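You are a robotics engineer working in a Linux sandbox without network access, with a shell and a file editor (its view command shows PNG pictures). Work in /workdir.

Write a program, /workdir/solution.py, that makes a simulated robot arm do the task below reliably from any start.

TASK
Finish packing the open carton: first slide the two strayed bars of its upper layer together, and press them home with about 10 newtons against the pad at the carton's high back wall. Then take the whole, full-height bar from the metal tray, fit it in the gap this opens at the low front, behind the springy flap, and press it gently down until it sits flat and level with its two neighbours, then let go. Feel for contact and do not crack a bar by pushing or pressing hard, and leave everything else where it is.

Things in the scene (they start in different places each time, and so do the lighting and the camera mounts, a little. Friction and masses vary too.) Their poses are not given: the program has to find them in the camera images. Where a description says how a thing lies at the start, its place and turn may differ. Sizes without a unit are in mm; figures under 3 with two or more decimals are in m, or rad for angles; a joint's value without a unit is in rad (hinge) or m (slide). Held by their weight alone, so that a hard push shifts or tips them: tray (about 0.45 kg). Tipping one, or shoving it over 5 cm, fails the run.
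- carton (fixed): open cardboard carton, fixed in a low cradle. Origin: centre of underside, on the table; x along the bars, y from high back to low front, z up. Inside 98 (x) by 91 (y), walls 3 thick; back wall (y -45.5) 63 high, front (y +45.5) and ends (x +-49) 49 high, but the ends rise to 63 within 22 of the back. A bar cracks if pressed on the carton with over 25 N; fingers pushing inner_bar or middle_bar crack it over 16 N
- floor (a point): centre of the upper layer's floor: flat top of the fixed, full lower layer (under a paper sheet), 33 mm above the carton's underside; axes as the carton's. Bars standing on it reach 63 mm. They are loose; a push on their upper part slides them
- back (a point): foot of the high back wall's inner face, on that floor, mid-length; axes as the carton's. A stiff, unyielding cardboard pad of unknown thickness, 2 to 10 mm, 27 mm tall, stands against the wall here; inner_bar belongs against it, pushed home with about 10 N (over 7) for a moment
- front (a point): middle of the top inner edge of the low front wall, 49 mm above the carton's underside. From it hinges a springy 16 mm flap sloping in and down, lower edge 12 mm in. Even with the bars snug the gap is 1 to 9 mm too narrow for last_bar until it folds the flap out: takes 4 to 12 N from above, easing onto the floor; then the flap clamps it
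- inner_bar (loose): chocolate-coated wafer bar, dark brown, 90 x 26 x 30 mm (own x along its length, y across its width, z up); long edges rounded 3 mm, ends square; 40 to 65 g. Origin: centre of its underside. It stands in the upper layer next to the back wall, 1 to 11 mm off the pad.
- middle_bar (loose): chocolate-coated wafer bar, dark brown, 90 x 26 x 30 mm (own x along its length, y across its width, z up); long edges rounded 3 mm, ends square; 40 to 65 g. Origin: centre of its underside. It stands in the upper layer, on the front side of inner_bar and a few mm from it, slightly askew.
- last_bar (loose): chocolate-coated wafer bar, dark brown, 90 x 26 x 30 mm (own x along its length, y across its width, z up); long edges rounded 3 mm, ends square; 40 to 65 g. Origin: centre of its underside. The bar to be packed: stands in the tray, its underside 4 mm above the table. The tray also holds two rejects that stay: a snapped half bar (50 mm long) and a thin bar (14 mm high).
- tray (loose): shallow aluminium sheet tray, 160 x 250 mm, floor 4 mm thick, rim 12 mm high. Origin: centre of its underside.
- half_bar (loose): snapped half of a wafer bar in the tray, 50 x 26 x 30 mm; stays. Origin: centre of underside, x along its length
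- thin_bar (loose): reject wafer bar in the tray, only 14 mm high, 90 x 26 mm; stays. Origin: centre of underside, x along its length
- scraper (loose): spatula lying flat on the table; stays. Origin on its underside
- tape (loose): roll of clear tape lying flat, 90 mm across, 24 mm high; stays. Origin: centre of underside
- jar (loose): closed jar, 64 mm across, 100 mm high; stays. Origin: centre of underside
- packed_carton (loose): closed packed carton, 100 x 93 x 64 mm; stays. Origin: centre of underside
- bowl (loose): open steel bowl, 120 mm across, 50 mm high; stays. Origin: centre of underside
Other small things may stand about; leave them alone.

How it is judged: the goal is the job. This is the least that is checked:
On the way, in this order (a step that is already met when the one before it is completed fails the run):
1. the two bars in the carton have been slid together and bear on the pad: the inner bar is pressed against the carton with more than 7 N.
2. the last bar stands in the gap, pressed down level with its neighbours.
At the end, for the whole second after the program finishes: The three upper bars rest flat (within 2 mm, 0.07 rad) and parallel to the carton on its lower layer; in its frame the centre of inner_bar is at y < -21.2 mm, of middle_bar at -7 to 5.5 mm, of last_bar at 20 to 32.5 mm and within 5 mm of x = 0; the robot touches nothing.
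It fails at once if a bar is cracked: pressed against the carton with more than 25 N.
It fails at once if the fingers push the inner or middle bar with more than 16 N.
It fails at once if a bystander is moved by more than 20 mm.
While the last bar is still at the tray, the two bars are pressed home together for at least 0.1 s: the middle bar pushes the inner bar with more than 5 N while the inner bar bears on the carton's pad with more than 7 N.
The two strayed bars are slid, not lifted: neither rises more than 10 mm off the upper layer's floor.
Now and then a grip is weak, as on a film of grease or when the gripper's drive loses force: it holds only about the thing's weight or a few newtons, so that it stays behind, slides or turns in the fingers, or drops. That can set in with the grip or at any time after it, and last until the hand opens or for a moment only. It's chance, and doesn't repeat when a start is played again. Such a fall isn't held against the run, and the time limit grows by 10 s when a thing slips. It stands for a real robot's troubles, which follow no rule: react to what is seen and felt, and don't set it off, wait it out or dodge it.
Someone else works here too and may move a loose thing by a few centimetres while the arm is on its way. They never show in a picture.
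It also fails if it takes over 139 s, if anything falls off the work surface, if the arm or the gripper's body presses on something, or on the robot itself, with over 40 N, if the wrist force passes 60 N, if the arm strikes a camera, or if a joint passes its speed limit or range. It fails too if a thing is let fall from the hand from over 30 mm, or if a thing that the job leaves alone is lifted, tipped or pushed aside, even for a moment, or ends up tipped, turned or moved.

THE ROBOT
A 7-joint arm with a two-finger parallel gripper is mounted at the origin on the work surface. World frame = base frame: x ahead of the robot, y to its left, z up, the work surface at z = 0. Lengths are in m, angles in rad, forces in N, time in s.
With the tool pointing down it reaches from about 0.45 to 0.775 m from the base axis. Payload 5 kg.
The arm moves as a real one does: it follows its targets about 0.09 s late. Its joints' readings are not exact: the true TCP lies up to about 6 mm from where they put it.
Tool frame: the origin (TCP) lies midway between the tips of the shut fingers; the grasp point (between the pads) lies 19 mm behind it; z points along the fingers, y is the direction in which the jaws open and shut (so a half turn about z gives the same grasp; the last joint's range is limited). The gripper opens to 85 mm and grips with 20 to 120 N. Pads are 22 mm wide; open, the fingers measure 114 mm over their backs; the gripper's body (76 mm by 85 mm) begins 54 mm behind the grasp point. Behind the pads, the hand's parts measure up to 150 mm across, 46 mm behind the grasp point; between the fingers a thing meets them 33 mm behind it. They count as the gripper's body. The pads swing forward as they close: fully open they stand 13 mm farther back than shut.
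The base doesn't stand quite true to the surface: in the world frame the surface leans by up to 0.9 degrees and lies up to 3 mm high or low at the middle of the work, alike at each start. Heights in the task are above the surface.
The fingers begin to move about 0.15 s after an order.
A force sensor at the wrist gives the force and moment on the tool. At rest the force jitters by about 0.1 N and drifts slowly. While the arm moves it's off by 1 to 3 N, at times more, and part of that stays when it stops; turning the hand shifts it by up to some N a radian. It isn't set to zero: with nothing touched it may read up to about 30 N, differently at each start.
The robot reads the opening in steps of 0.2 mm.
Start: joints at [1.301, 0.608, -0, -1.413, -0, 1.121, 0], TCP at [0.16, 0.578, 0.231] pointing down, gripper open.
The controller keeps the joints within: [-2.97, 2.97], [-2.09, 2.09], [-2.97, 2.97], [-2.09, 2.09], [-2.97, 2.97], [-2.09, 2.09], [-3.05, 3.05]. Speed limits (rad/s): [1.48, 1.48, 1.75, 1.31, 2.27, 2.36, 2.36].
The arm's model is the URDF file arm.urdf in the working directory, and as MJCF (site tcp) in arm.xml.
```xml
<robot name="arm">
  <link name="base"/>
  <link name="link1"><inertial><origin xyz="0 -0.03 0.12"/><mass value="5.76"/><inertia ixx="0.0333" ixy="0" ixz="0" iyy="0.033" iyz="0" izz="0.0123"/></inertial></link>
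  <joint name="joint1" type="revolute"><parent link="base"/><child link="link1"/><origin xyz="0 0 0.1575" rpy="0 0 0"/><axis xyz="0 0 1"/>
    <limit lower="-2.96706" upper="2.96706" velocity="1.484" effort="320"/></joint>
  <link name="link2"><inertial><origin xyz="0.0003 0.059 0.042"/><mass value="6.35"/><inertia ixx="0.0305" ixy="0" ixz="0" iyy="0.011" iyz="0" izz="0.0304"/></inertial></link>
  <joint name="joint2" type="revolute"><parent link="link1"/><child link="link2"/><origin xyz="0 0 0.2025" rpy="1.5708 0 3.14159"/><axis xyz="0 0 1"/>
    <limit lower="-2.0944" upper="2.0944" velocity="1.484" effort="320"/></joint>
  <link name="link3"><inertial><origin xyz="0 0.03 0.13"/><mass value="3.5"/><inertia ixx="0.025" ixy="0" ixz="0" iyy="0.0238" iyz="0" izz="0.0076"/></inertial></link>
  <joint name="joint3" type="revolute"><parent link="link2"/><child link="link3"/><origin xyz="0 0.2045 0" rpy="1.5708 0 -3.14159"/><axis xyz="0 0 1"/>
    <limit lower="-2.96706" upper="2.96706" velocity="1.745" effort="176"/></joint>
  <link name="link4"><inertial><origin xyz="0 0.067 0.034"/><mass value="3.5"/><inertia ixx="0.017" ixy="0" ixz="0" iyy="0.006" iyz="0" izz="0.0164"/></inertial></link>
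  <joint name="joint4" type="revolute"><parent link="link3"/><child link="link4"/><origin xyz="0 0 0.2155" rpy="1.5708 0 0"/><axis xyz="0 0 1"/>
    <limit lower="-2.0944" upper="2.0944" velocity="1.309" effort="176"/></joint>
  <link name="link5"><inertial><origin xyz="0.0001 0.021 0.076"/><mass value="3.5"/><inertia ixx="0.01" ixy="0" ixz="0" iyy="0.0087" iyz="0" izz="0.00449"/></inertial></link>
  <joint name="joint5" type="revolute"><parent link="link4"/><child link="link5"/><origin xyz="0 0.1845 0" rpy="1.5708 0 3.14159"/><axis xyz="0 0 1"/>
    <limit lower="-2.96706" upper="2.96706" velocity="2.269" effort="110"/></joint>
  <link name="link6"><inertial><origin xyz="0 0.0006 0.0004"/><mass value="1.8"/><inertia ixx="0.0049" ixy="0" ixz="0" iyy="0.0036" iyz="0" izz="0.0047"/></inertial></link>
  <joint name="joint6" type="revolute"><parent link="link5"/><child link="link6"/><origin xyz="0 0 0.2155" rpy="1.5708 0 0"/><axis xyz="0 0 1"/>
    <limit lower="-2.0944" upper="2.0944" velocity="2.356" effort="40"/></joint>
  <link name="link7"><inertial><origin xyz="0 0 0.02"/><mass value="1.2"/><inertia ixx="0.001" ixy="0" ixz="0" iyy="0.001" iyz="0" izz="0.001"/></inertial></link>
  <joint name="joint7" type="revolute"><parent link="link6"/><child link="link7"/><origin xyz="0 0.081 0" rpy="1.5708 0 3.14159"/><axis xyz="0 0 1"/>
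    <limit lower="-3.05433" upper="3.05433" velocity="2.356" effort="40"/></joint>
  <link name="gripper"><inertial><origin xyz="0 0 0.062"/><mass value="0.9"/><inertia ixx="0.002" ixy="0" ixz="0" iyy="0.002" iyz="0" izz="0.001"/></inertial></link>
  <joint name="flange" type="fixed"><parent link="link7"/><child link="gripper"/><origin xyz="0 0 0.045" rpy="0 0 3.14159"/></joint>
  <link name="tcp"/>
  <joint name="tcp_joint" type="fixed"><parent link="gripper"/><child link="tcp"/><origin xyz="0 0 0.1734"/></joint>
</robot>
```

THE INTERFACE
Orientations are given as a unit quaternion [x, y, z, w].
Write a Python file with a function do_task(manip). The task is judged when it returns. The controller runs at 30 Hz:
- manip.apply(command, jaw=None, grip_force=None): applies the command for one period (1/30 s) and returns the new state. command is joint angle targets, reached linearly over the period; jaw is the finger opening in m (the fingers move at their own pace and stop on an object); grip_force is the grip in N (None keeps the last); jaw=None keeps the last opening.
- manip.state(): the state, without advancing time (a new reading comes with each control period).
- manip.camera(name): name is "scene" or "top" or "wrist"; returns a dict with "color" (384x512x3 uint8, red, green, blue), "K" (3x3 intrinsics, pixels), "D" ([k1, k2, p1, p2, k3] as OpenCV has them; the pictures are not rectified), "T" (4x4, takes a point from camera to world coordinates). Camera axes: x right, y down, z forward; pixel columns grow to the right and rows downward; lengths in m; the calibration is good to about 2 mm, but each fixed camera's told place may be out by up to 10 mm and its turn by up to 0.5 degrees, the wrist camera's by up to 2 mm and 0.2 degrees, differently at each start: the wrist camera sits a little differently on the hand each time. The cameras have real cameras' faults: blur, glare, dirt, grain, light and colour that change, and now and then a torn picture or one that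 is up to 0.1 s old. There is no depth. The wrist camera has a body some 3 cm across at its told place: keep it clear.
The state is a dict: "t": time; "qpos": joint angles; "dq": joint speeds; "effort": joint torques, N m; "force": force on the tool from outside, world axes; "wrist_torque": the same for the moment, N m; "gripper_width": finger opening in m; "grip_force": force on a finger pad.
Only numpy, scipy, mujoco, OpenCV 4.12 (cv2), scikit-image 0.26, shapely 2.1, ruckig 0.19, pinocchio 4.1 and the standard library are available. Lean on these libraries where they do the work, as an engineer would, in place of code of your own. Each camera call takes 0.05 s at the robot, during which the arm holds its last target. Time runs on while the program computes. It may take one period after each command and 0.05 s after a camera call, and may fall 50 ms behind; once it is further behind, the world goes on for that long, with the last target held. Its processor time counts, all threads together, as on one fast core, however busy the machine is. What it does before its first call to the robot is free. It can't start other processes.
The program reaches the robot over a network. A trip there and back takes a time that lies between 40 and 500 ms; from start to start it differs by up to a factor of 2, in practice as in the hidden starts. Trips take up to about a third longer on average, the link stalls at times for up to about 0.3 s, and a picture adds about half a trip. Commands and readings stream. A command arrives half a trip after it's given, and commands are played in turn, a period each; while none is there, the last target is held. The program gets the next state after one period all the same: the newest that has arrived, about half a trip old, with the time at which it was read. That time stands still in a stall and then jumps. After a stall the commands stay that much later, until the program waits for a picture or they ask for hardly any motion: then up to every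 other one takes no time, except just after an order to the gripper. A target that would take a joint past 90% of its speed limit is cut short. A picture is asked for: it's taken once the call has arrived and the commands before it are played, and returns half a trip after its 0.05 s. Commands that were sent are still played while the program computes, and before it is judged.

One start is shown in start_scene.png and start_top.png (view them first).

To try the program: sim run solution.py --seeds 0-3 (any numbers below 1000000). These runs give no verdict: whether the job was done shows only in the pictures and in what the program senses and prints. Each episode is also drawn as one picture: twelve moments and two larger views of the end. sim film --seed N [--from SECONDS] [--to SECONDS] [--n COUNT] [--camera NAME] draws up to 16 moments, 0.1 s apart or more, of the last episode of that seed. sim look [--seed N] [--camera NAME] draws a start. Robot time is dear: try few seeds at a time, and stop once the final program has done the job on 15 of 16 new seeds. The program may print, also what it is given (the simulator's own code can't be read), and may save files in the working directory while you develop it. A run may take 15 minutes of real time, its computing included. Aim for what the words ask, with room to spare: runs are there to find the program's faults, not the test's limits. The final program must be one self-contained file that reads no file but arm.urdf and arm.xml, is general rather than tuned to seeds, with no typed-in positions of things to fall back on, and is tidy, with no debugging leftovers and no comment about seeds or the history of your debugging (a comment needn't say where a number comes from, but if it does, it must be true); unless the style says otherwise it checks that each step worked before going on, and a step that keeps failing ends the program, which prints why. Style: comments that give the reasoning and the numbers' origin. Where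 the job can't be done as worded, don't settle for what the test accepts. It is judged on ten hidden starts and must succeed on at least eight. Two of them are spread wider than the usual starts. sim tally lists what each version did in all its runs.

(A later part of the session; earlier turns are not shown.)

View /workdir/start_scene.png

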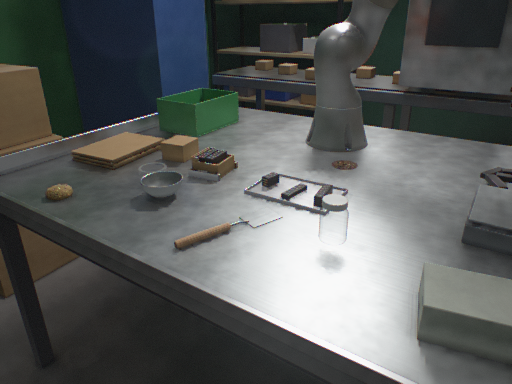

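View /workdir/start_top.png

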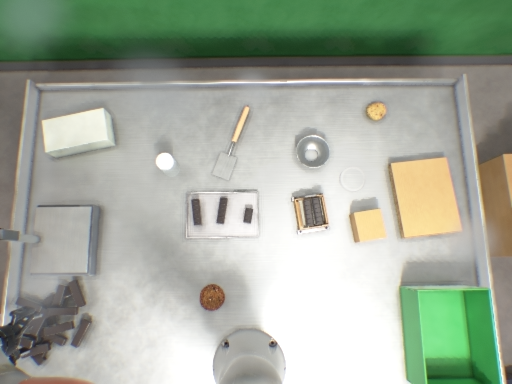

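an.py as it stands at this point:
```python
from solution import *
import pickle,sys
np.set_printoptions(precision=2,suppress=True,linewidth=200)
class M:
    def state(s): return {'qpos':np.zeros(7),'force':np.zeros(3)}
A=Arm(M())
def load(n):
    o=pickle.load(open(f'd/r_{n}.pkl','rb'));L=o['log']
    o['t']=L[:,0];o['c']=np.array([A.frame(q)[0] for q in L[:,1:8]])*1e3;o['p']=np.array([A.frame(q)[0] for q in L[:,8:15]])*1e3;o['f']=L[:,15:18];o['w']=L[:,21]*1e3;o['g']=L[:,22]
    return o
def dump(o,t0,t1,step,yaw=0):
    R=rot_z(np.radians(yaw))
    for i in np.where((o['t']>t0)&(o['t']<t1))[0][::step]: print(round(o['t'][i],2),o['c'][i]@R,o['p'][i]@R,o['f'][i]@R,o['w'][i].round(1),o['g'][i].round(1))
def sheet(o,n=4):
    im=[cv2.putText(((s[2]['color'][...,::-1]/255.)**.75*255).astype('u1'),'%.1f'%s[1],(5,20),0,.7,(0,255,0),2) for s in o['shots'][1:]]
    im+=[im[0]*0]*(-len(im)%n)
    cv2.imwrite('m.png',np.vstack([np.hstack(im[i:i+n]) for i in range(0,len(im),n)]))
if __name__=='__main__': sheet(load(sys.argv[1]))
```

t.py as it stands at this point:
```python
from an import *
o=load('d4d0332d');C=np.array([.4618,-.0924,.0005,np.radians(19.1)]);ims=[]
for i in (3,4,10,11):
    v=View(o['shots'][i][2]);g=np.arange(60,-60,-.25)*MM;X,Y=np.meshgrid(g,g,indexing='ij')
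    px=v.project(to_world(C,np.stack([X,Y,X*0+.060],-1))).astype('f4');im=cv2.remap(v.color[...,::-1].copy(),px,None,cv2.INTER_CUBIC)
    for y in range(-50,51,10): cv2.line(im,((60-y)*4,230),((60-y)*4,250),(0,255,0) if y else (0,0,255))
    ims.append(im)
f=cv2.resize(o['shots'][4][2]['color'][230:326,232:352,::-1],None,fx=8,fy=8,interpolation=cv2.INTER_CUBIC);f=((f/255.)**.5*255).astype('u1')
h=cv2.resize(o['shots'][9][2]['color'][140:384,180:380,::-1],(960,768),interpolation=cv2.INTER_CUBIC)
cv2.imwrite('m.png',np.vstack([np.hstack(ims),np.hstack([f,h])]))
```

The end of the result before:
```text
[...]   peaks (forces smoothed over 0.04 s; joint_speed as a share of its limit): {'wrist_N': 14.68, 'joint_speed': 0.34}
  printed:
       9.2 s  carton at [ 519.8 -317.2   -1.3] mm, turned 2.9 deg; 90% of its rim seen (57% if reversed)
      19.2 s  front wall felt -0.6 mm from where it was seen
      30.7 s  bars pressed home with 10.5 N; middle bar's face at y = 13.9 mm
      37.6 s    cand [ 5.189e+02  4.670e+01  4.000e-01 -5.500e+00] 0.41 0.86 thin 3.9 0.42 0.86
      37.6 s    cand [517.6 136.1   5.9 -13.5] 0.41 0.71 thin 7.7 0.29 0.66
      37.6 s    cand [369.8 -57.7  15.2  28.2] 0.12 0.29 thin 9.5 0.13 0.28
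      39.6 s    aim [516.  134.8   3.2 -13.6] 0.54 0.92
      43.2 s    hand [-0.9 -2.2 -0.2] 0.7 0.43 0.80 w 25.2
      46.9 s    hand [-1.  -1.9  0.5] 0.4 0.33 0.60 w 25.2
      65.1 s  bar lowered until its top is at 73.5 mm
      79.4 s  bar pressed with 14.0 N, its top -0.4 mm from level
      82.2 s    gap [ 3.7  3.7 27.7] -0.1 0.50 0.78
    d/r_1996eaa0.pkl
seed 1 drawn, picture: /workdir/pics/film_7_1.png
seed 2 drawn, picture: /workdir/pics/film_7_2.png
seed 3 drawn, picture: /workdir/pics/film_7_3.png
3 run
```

```bash
cd /workdir; cat >> an.py <<'E'
def fz(names,path='m2.png'):
    rows=[]
    for n in names:
        o=load(n);im=np.full((260,1400,3),255,'u1');t=o['t'];f=o['f']-np.median(o['f'][(t>12)&(t<14)],0)
        for y in range(0,21,5): cv2.line(im,(0,220-y*10),(1400,220-y*10),(220,220,220))
        for x in range(0,140,10): cv2.putText(im,str(x),(x*10,255),0,.4,(0,0,0))
        for a,c in ((f[:,0],(200,200,0)),(f[:,1],(0,160,0)),(f[:,2],(0,0,255)),((o['p'][:,2]-50)/4,(255,0,0)),(o['w']/4,(120,120,120))):
            cv2.polylines(im,[np.c_[t*10,220-a*10].astype('i4')],False,c)
        rows.append(im)
    cv2.imwrite(path,np.vstack(rows))
E
python -c "
from an import *
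N=['05c14897','be27b424','1996eaa0'];fz(N)
o={'shots':[0]}
for n in N: S=load(n)['shots'];o['shots']+=[S[i] for i in (4,5,9,10)]
sheet(o)
o=load(N[0]);dump(o,72,91,12,11.2)"
```

View /workdir/m.png

View /workdir/m2.png

```text
72.01 [ 516.22 -139.35   80.56] [ 516.2  -139.34   80.56] [-4.26 -5.11 -2.3 ] 0.0 0.0
72.41 [ 516.22 -139.35   79.51] [ 516.22 -139.35   80.57] [-4.33 -4.95 -2.15] 0.0 0.0
72.81 [ 516.22 -139.35   79.  ] [ 516.22 -139.35   79.87] [-4.4  -4.99 -1.92] 0.0 0.0
73.21 [ 516.22 -139.35   78.41] [ 516.23 -139.35   79.39] [-4.31 -4.95 -2.27] 0.0 0.0
73.6 [ 516.22 -139.35   77.39] [ 516.22 -139.35   78.45] [-4.44 -5.11 -2.4 ] 0.0 0.0
74.0 [ 516.22 -139.35   76.6 ] [ 516.22 -139.35   77.51] [-4.23 -5.2  -2.07] 0.0 0.0
74.41 [ 516.22 -139.35   76.04] [ 516.22 -139.35   76.99] [-4.25 -5.01 -2.23] 0.0 0.0
74.8 [ 516.22 -139.35   75.23] [ 516.22 -139.35   76.27] [-4.37 -5.08 -2.42] 0.0 0.0
75.21 [ 516.22 -139.35   74.35] [ 516.24 -139.35   75.33] [-4.27 -5.1  -1.  ] 0.0 0.6
75.6 [ 516.22 -139.35   73.79] [ 516.27 -139.31   74.67] [-4.16 -4.36  0.48] 0.0 1.3
76.01 [ 516.22 -139.35   73.32] [ 516.29 -139.27   74.16] [-4.54 -3.74  0.94] 0.0 1.5
76.4 [ 516.22 -139.35   72.61] [ 516.3  -139.21   73.51] [-4.54 -2.97  1.36] 0.0 1.8
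76.81 [ 516.22 -139.35   71.97] [ 516.31 -139.17   72.81] [-4.17 -2.49  1.69] 0.0 2.0
77.2 [ 516.22 -139.35   71.47] [ 516.32 -139.14   72.3 ] [-4.36 -1.79  2.23] 0.0 2.0
77.61 [ 516.22 -139.35   70.95] [ 516.32 -139.12   71.78] [-4.41 -1.77  2.01] 0.0 2.1
77.99 [ 516.22 -139.35   70.29] [ 516.31 -139.1    71.14] [-4.33 -1.41  1.76] 0.0 2.0
78.41 [ 516.22 -139.35   69.66] [ 516.31 -139.09   70.48] [-4.58 -1.15  1.5 ] 0.0 2.0
78.8 [ 516.22 -139.35   69.14] [ 516.31 -139.08   69.97] [-4.34 -1.3   1.6 ] 0.0 2.0
79.21 [ 516.22 -139.35   68.56] [ 516.31 -139.08   69.42] [-4.47 -1.32  1.61] 0.0 2.0
79.61 [ 516.22 -139.35   67.89] [ 516.3  -139.11   68.74] [-4.19 -1.65  1.55] 0.0 1.9
80.0 [ 516.22 -139.35   67.26] [ 516.3  -139.1    68.12] [-4.34 -1.51  1.38] 0.0 1.7
80.4 [ 516.22 -139.35   66.72] [ 516.3  -139.12   67.57] [-4.17 -1.78  1.  ] 0.0 1.7
80.81 [ 516.22 -139.35   66.05] [ 516.29 -139.14   66.95] [-4.31 -2.21  0.94] 0.0 1.6
81.18 [ 516.22 -139.35   65.41] [ 516.29 -139.14   66.3 ] [-4.39 -2.16  0.86] 0.0 1.6
81.61 [ 516.22 -139.35   65.34] [ 516.29 -139.13   65.65] [-4.23 -1.81  0.73] 0.0 1.5
81.99 [ 516.22 -139.35   65.1 ] [ 516.28 -139.15   65.4 ] [-4.39 -2.16  0.84] 0.0 1.5
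82.4 [ 516.22 -139.35   64.89] [ 516.28 -139.15   65.18] [-4.16 -2.37  0.63] 0.0 1.4
82.81 [ 516.22 -139.35   64.81] [ 516.29 -139.17   65.05] [-4.33 -2.43  0.39] 0.0 1.3
83.19 [ 516.22 -139.35   64.62] [ 516.28 -139.17   64.92] [-4.31 -2.35  0.18] 0.0 1.3
83.59 [ 516.22 -139.35   64.4 ] [ 516.28 -139.17   64.69] [-4.43 -2.4   0.45] 0.0 1.4
84.0 [ 516.22 -139.35   64.21] [ 516.28 -139.17   64.49] [-4.34 -2.4   0.23] 0.0 1.3
84.39 [ 516.22 -139.35   64.11] [ 516.28 -139.18   64.39] [-4.37 -2.77  0.17] 0.0 1.2
84.81 [ 516.22 -139.35   63.91] [ 516.28 -139.18   64.2 ] [-4.4  -2.44  0.14] 0.0 1.3
85.21 [ 516.22 -139.35   63.7 ] [ 516.28 -139.18   63.98] [-4.39 -2.53  0.28] 0.0 1.3
85.61 [ 516.22 -139.35   63.54] [ 516.28 -139.18   63.8 ] [-4.36 -2.47  0.01] 0.0 1.2
86.0 [ 516.22 -139.35   63.4 ] [ 516.28 -139.18   63.67] [-4.52 -2.54 -0.05] 0.0 1.2
86.4 [ 516.22 -139.35   63.19] [ 516.28 -139.19   63.48] [-4.34 -2.8   0.27] 0.0 1.3
86.8 [ 516.22 -139.35   62.97] [ 516.27 -139.19   63.26] [-4.48 -2.73  0.04] 0.0 1.3
87.2 [ 516.22 -139.35   62.81] [ 516.27 -139.19   63.09] [-4.68 -2.78  0.54] 0.0 1.5
87.61 [ 516.22 -139.35   62.75] [ 516.27 -139.17   63.  ] [-5.65 -2.3   5.2 ] 0.0 3.7
88.01 [ 516.22 -139.35   62.71] [ 516.28 -139.17   62.97] [-6.77 -1.91  8.37] 0.0 5.4
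88.41 [ 516.22 -139.35   62.68] [ 516.28 -139.17   62.95] [-7.01 -1.66  9.39] 0.0 5.9
88.78 [ 516.22 -139.35   62.65] [ 516.28 -139.17   62.94] [-7.28 -1.76 10.49] 0.0 6.4
89.2 [ 516.22 -139.35   62.64] [ 516.29 -139.17   62.93] [-7.62 -1.6  11.58] 0.0 7.0
89.61 [ 516.22 -139.35   62.67] [ 516.28 -139.17   62.93] [-7.65 -1.61 12.16] 0.0 7.2
90.01 [ 516.22 -139.35   99.25] [ 516.28 -139.17   62.93] [-7.68 -1.67 12.26] 0.0 7.2
90.41 [ 516.22 -139.35  111.71] [ 516.14 -139.33   84.66] [-3.92 -5.61 -3.01] 0.0 0.0
90.81 [ 510.38 -136.43  115.  ] [ 516.25 -139.36  110.11] [-4.06 -5.09 -2.87] 0.0 0.0
```

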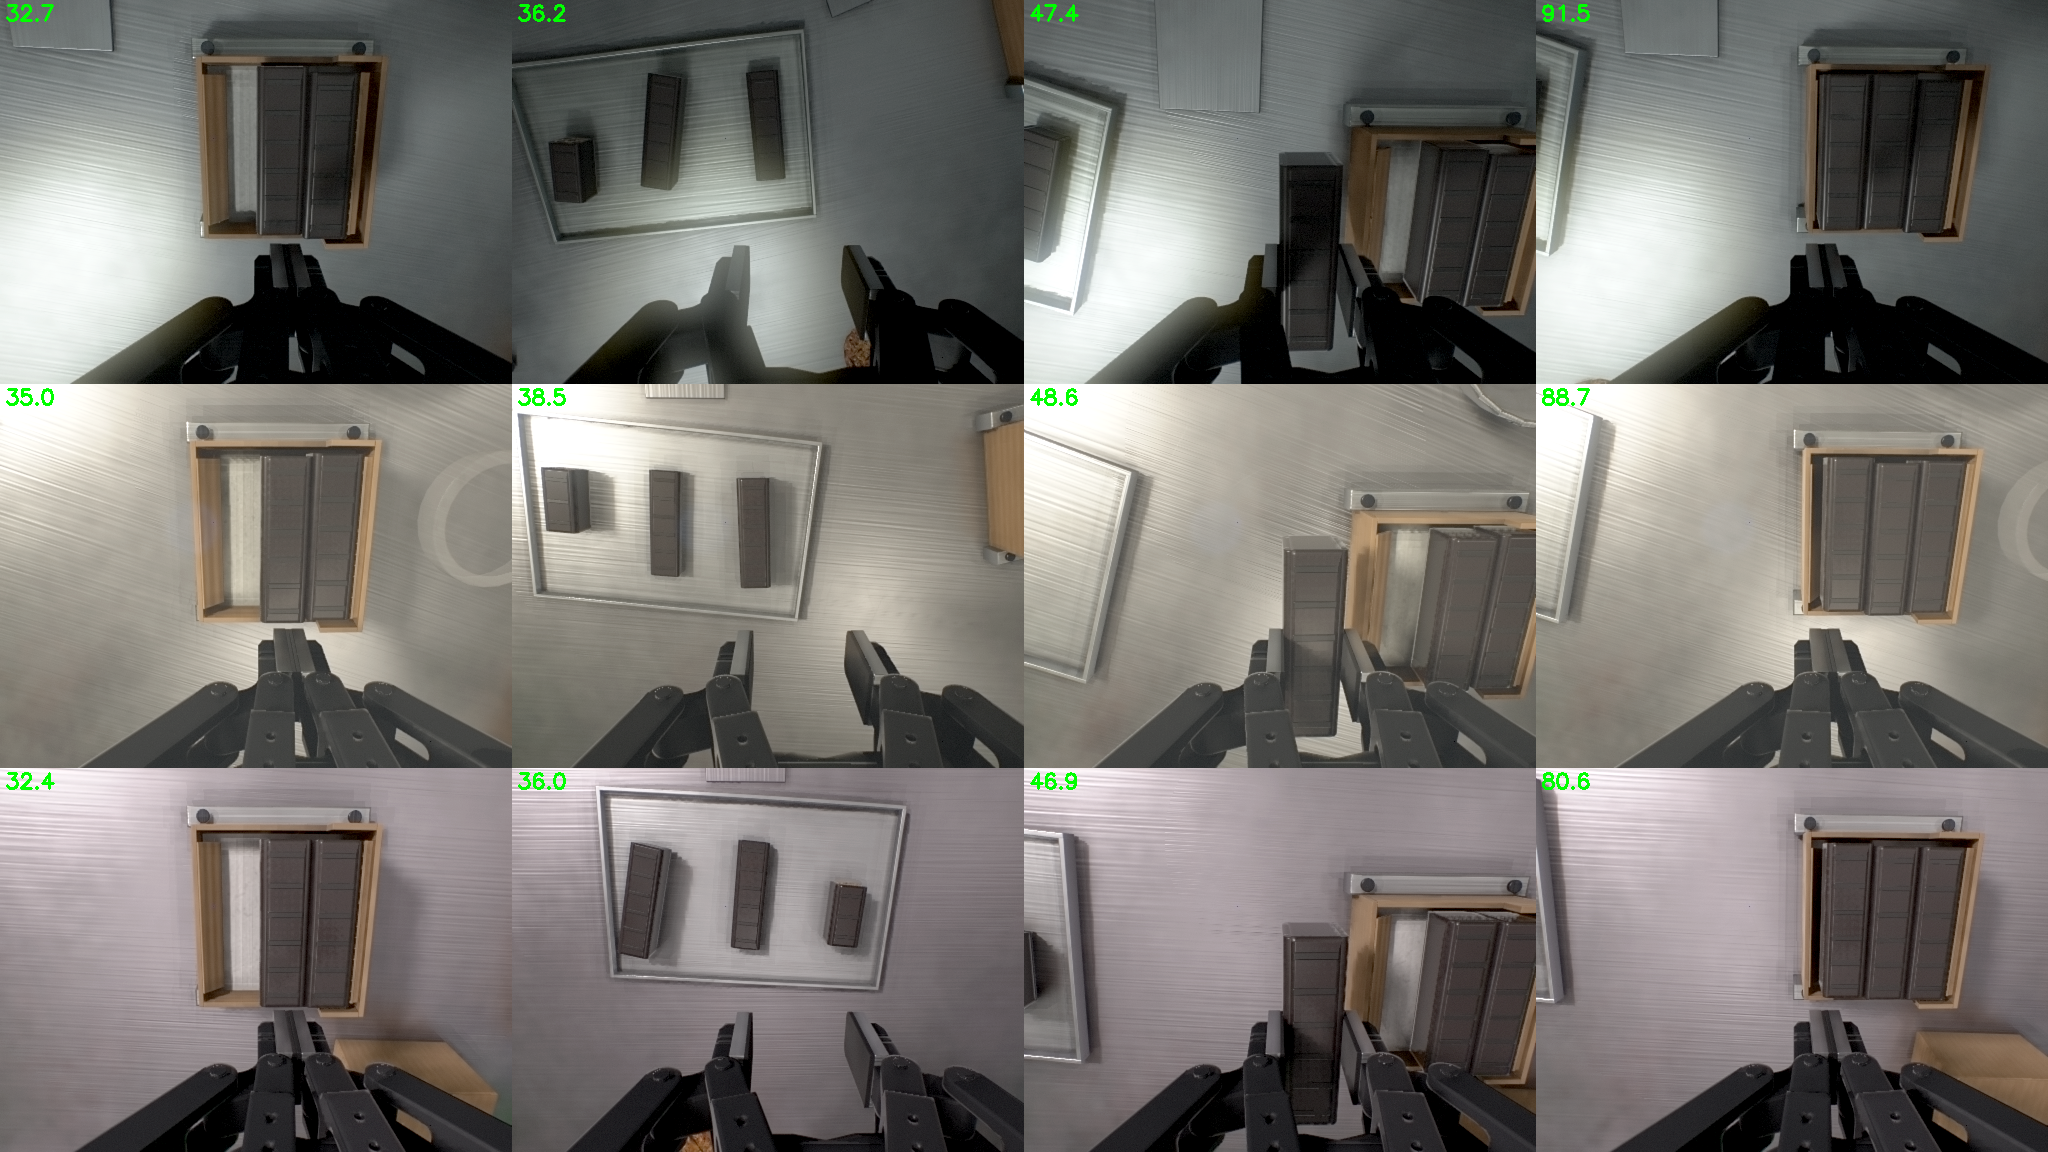

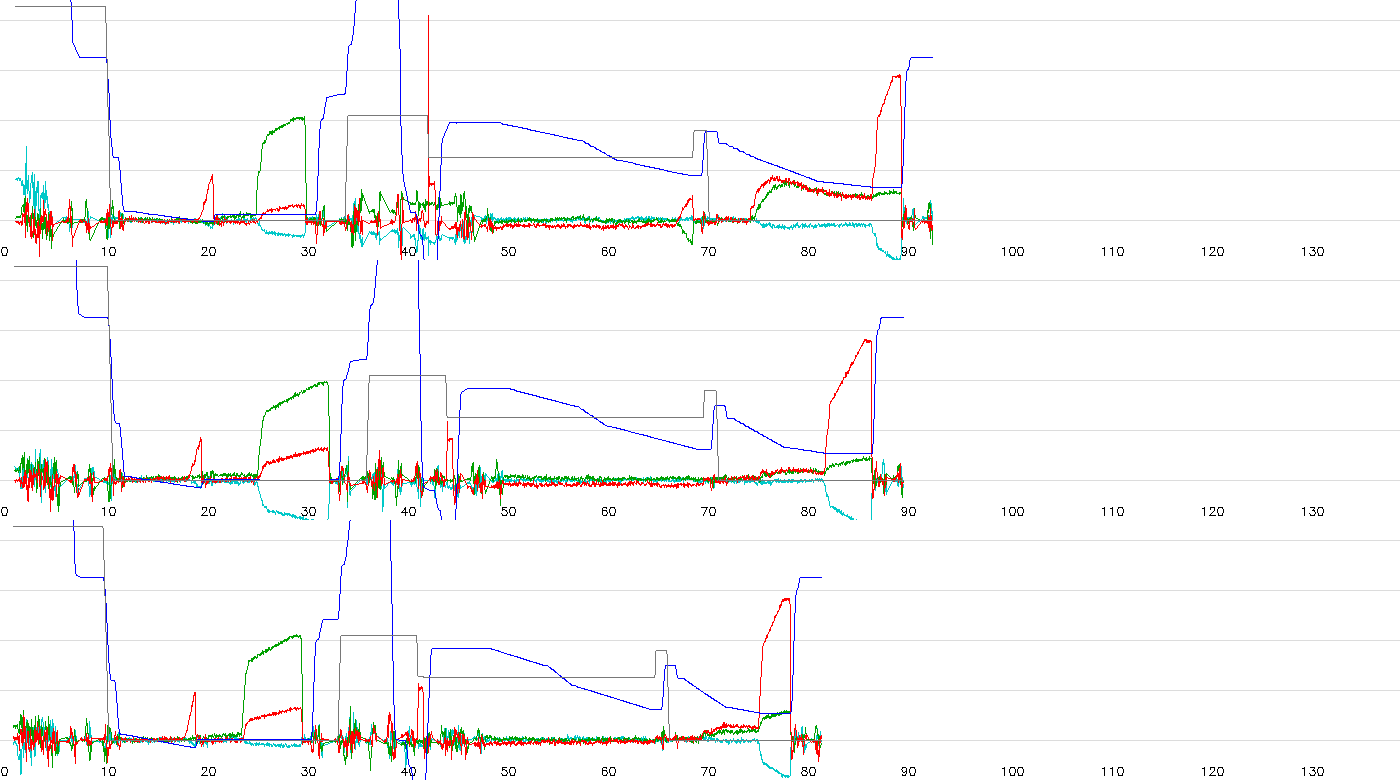

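```bash
cd /workdir; cat > t.py <<'E'
from an import *
rows=[]
for n,C,face in (('05c14897',[539.2,-65.6,0,11.2],16.7),('be27b424',[630.1,-242,-2.3,18.8],13.3),('1996eaa0',[519.8,-317.2,-1.3,2.9],13.9)):
  o=load(n);C=np.array(C)/[1e3,1e3,1e3,57.296];ims=[]
  for i in (4,10,11):
    v=View(o['shots'][i][2]);g=np.arange(60,-60,-.25)*MM;X,Y=np.meshgrid(g,g,indexing='ij')
    px=v.project(to_world(C,np.stack([X,Y,X*0+.061],-1))).astype('f4');im=cv2.remap(v.color[...,::-1].copy(),px,None,cv2.INTER_CUBIC);im=((im/255.)**.6*255).astype('u1')
    cv2.line(im,(int((60-face)*4),200),(int((60-face)*4),280),(0,255,0))
    for x in (45,-45): cv2.line(im,(90,(60-x)*4),(130,(60-x)*4),(0,255,0))
    ims.append(im)
  rows.append(np.hstack(ims))
cv2.imwrite('m.png',np.vstack(rows))
E
python t.py
```

View /workdir/m.png

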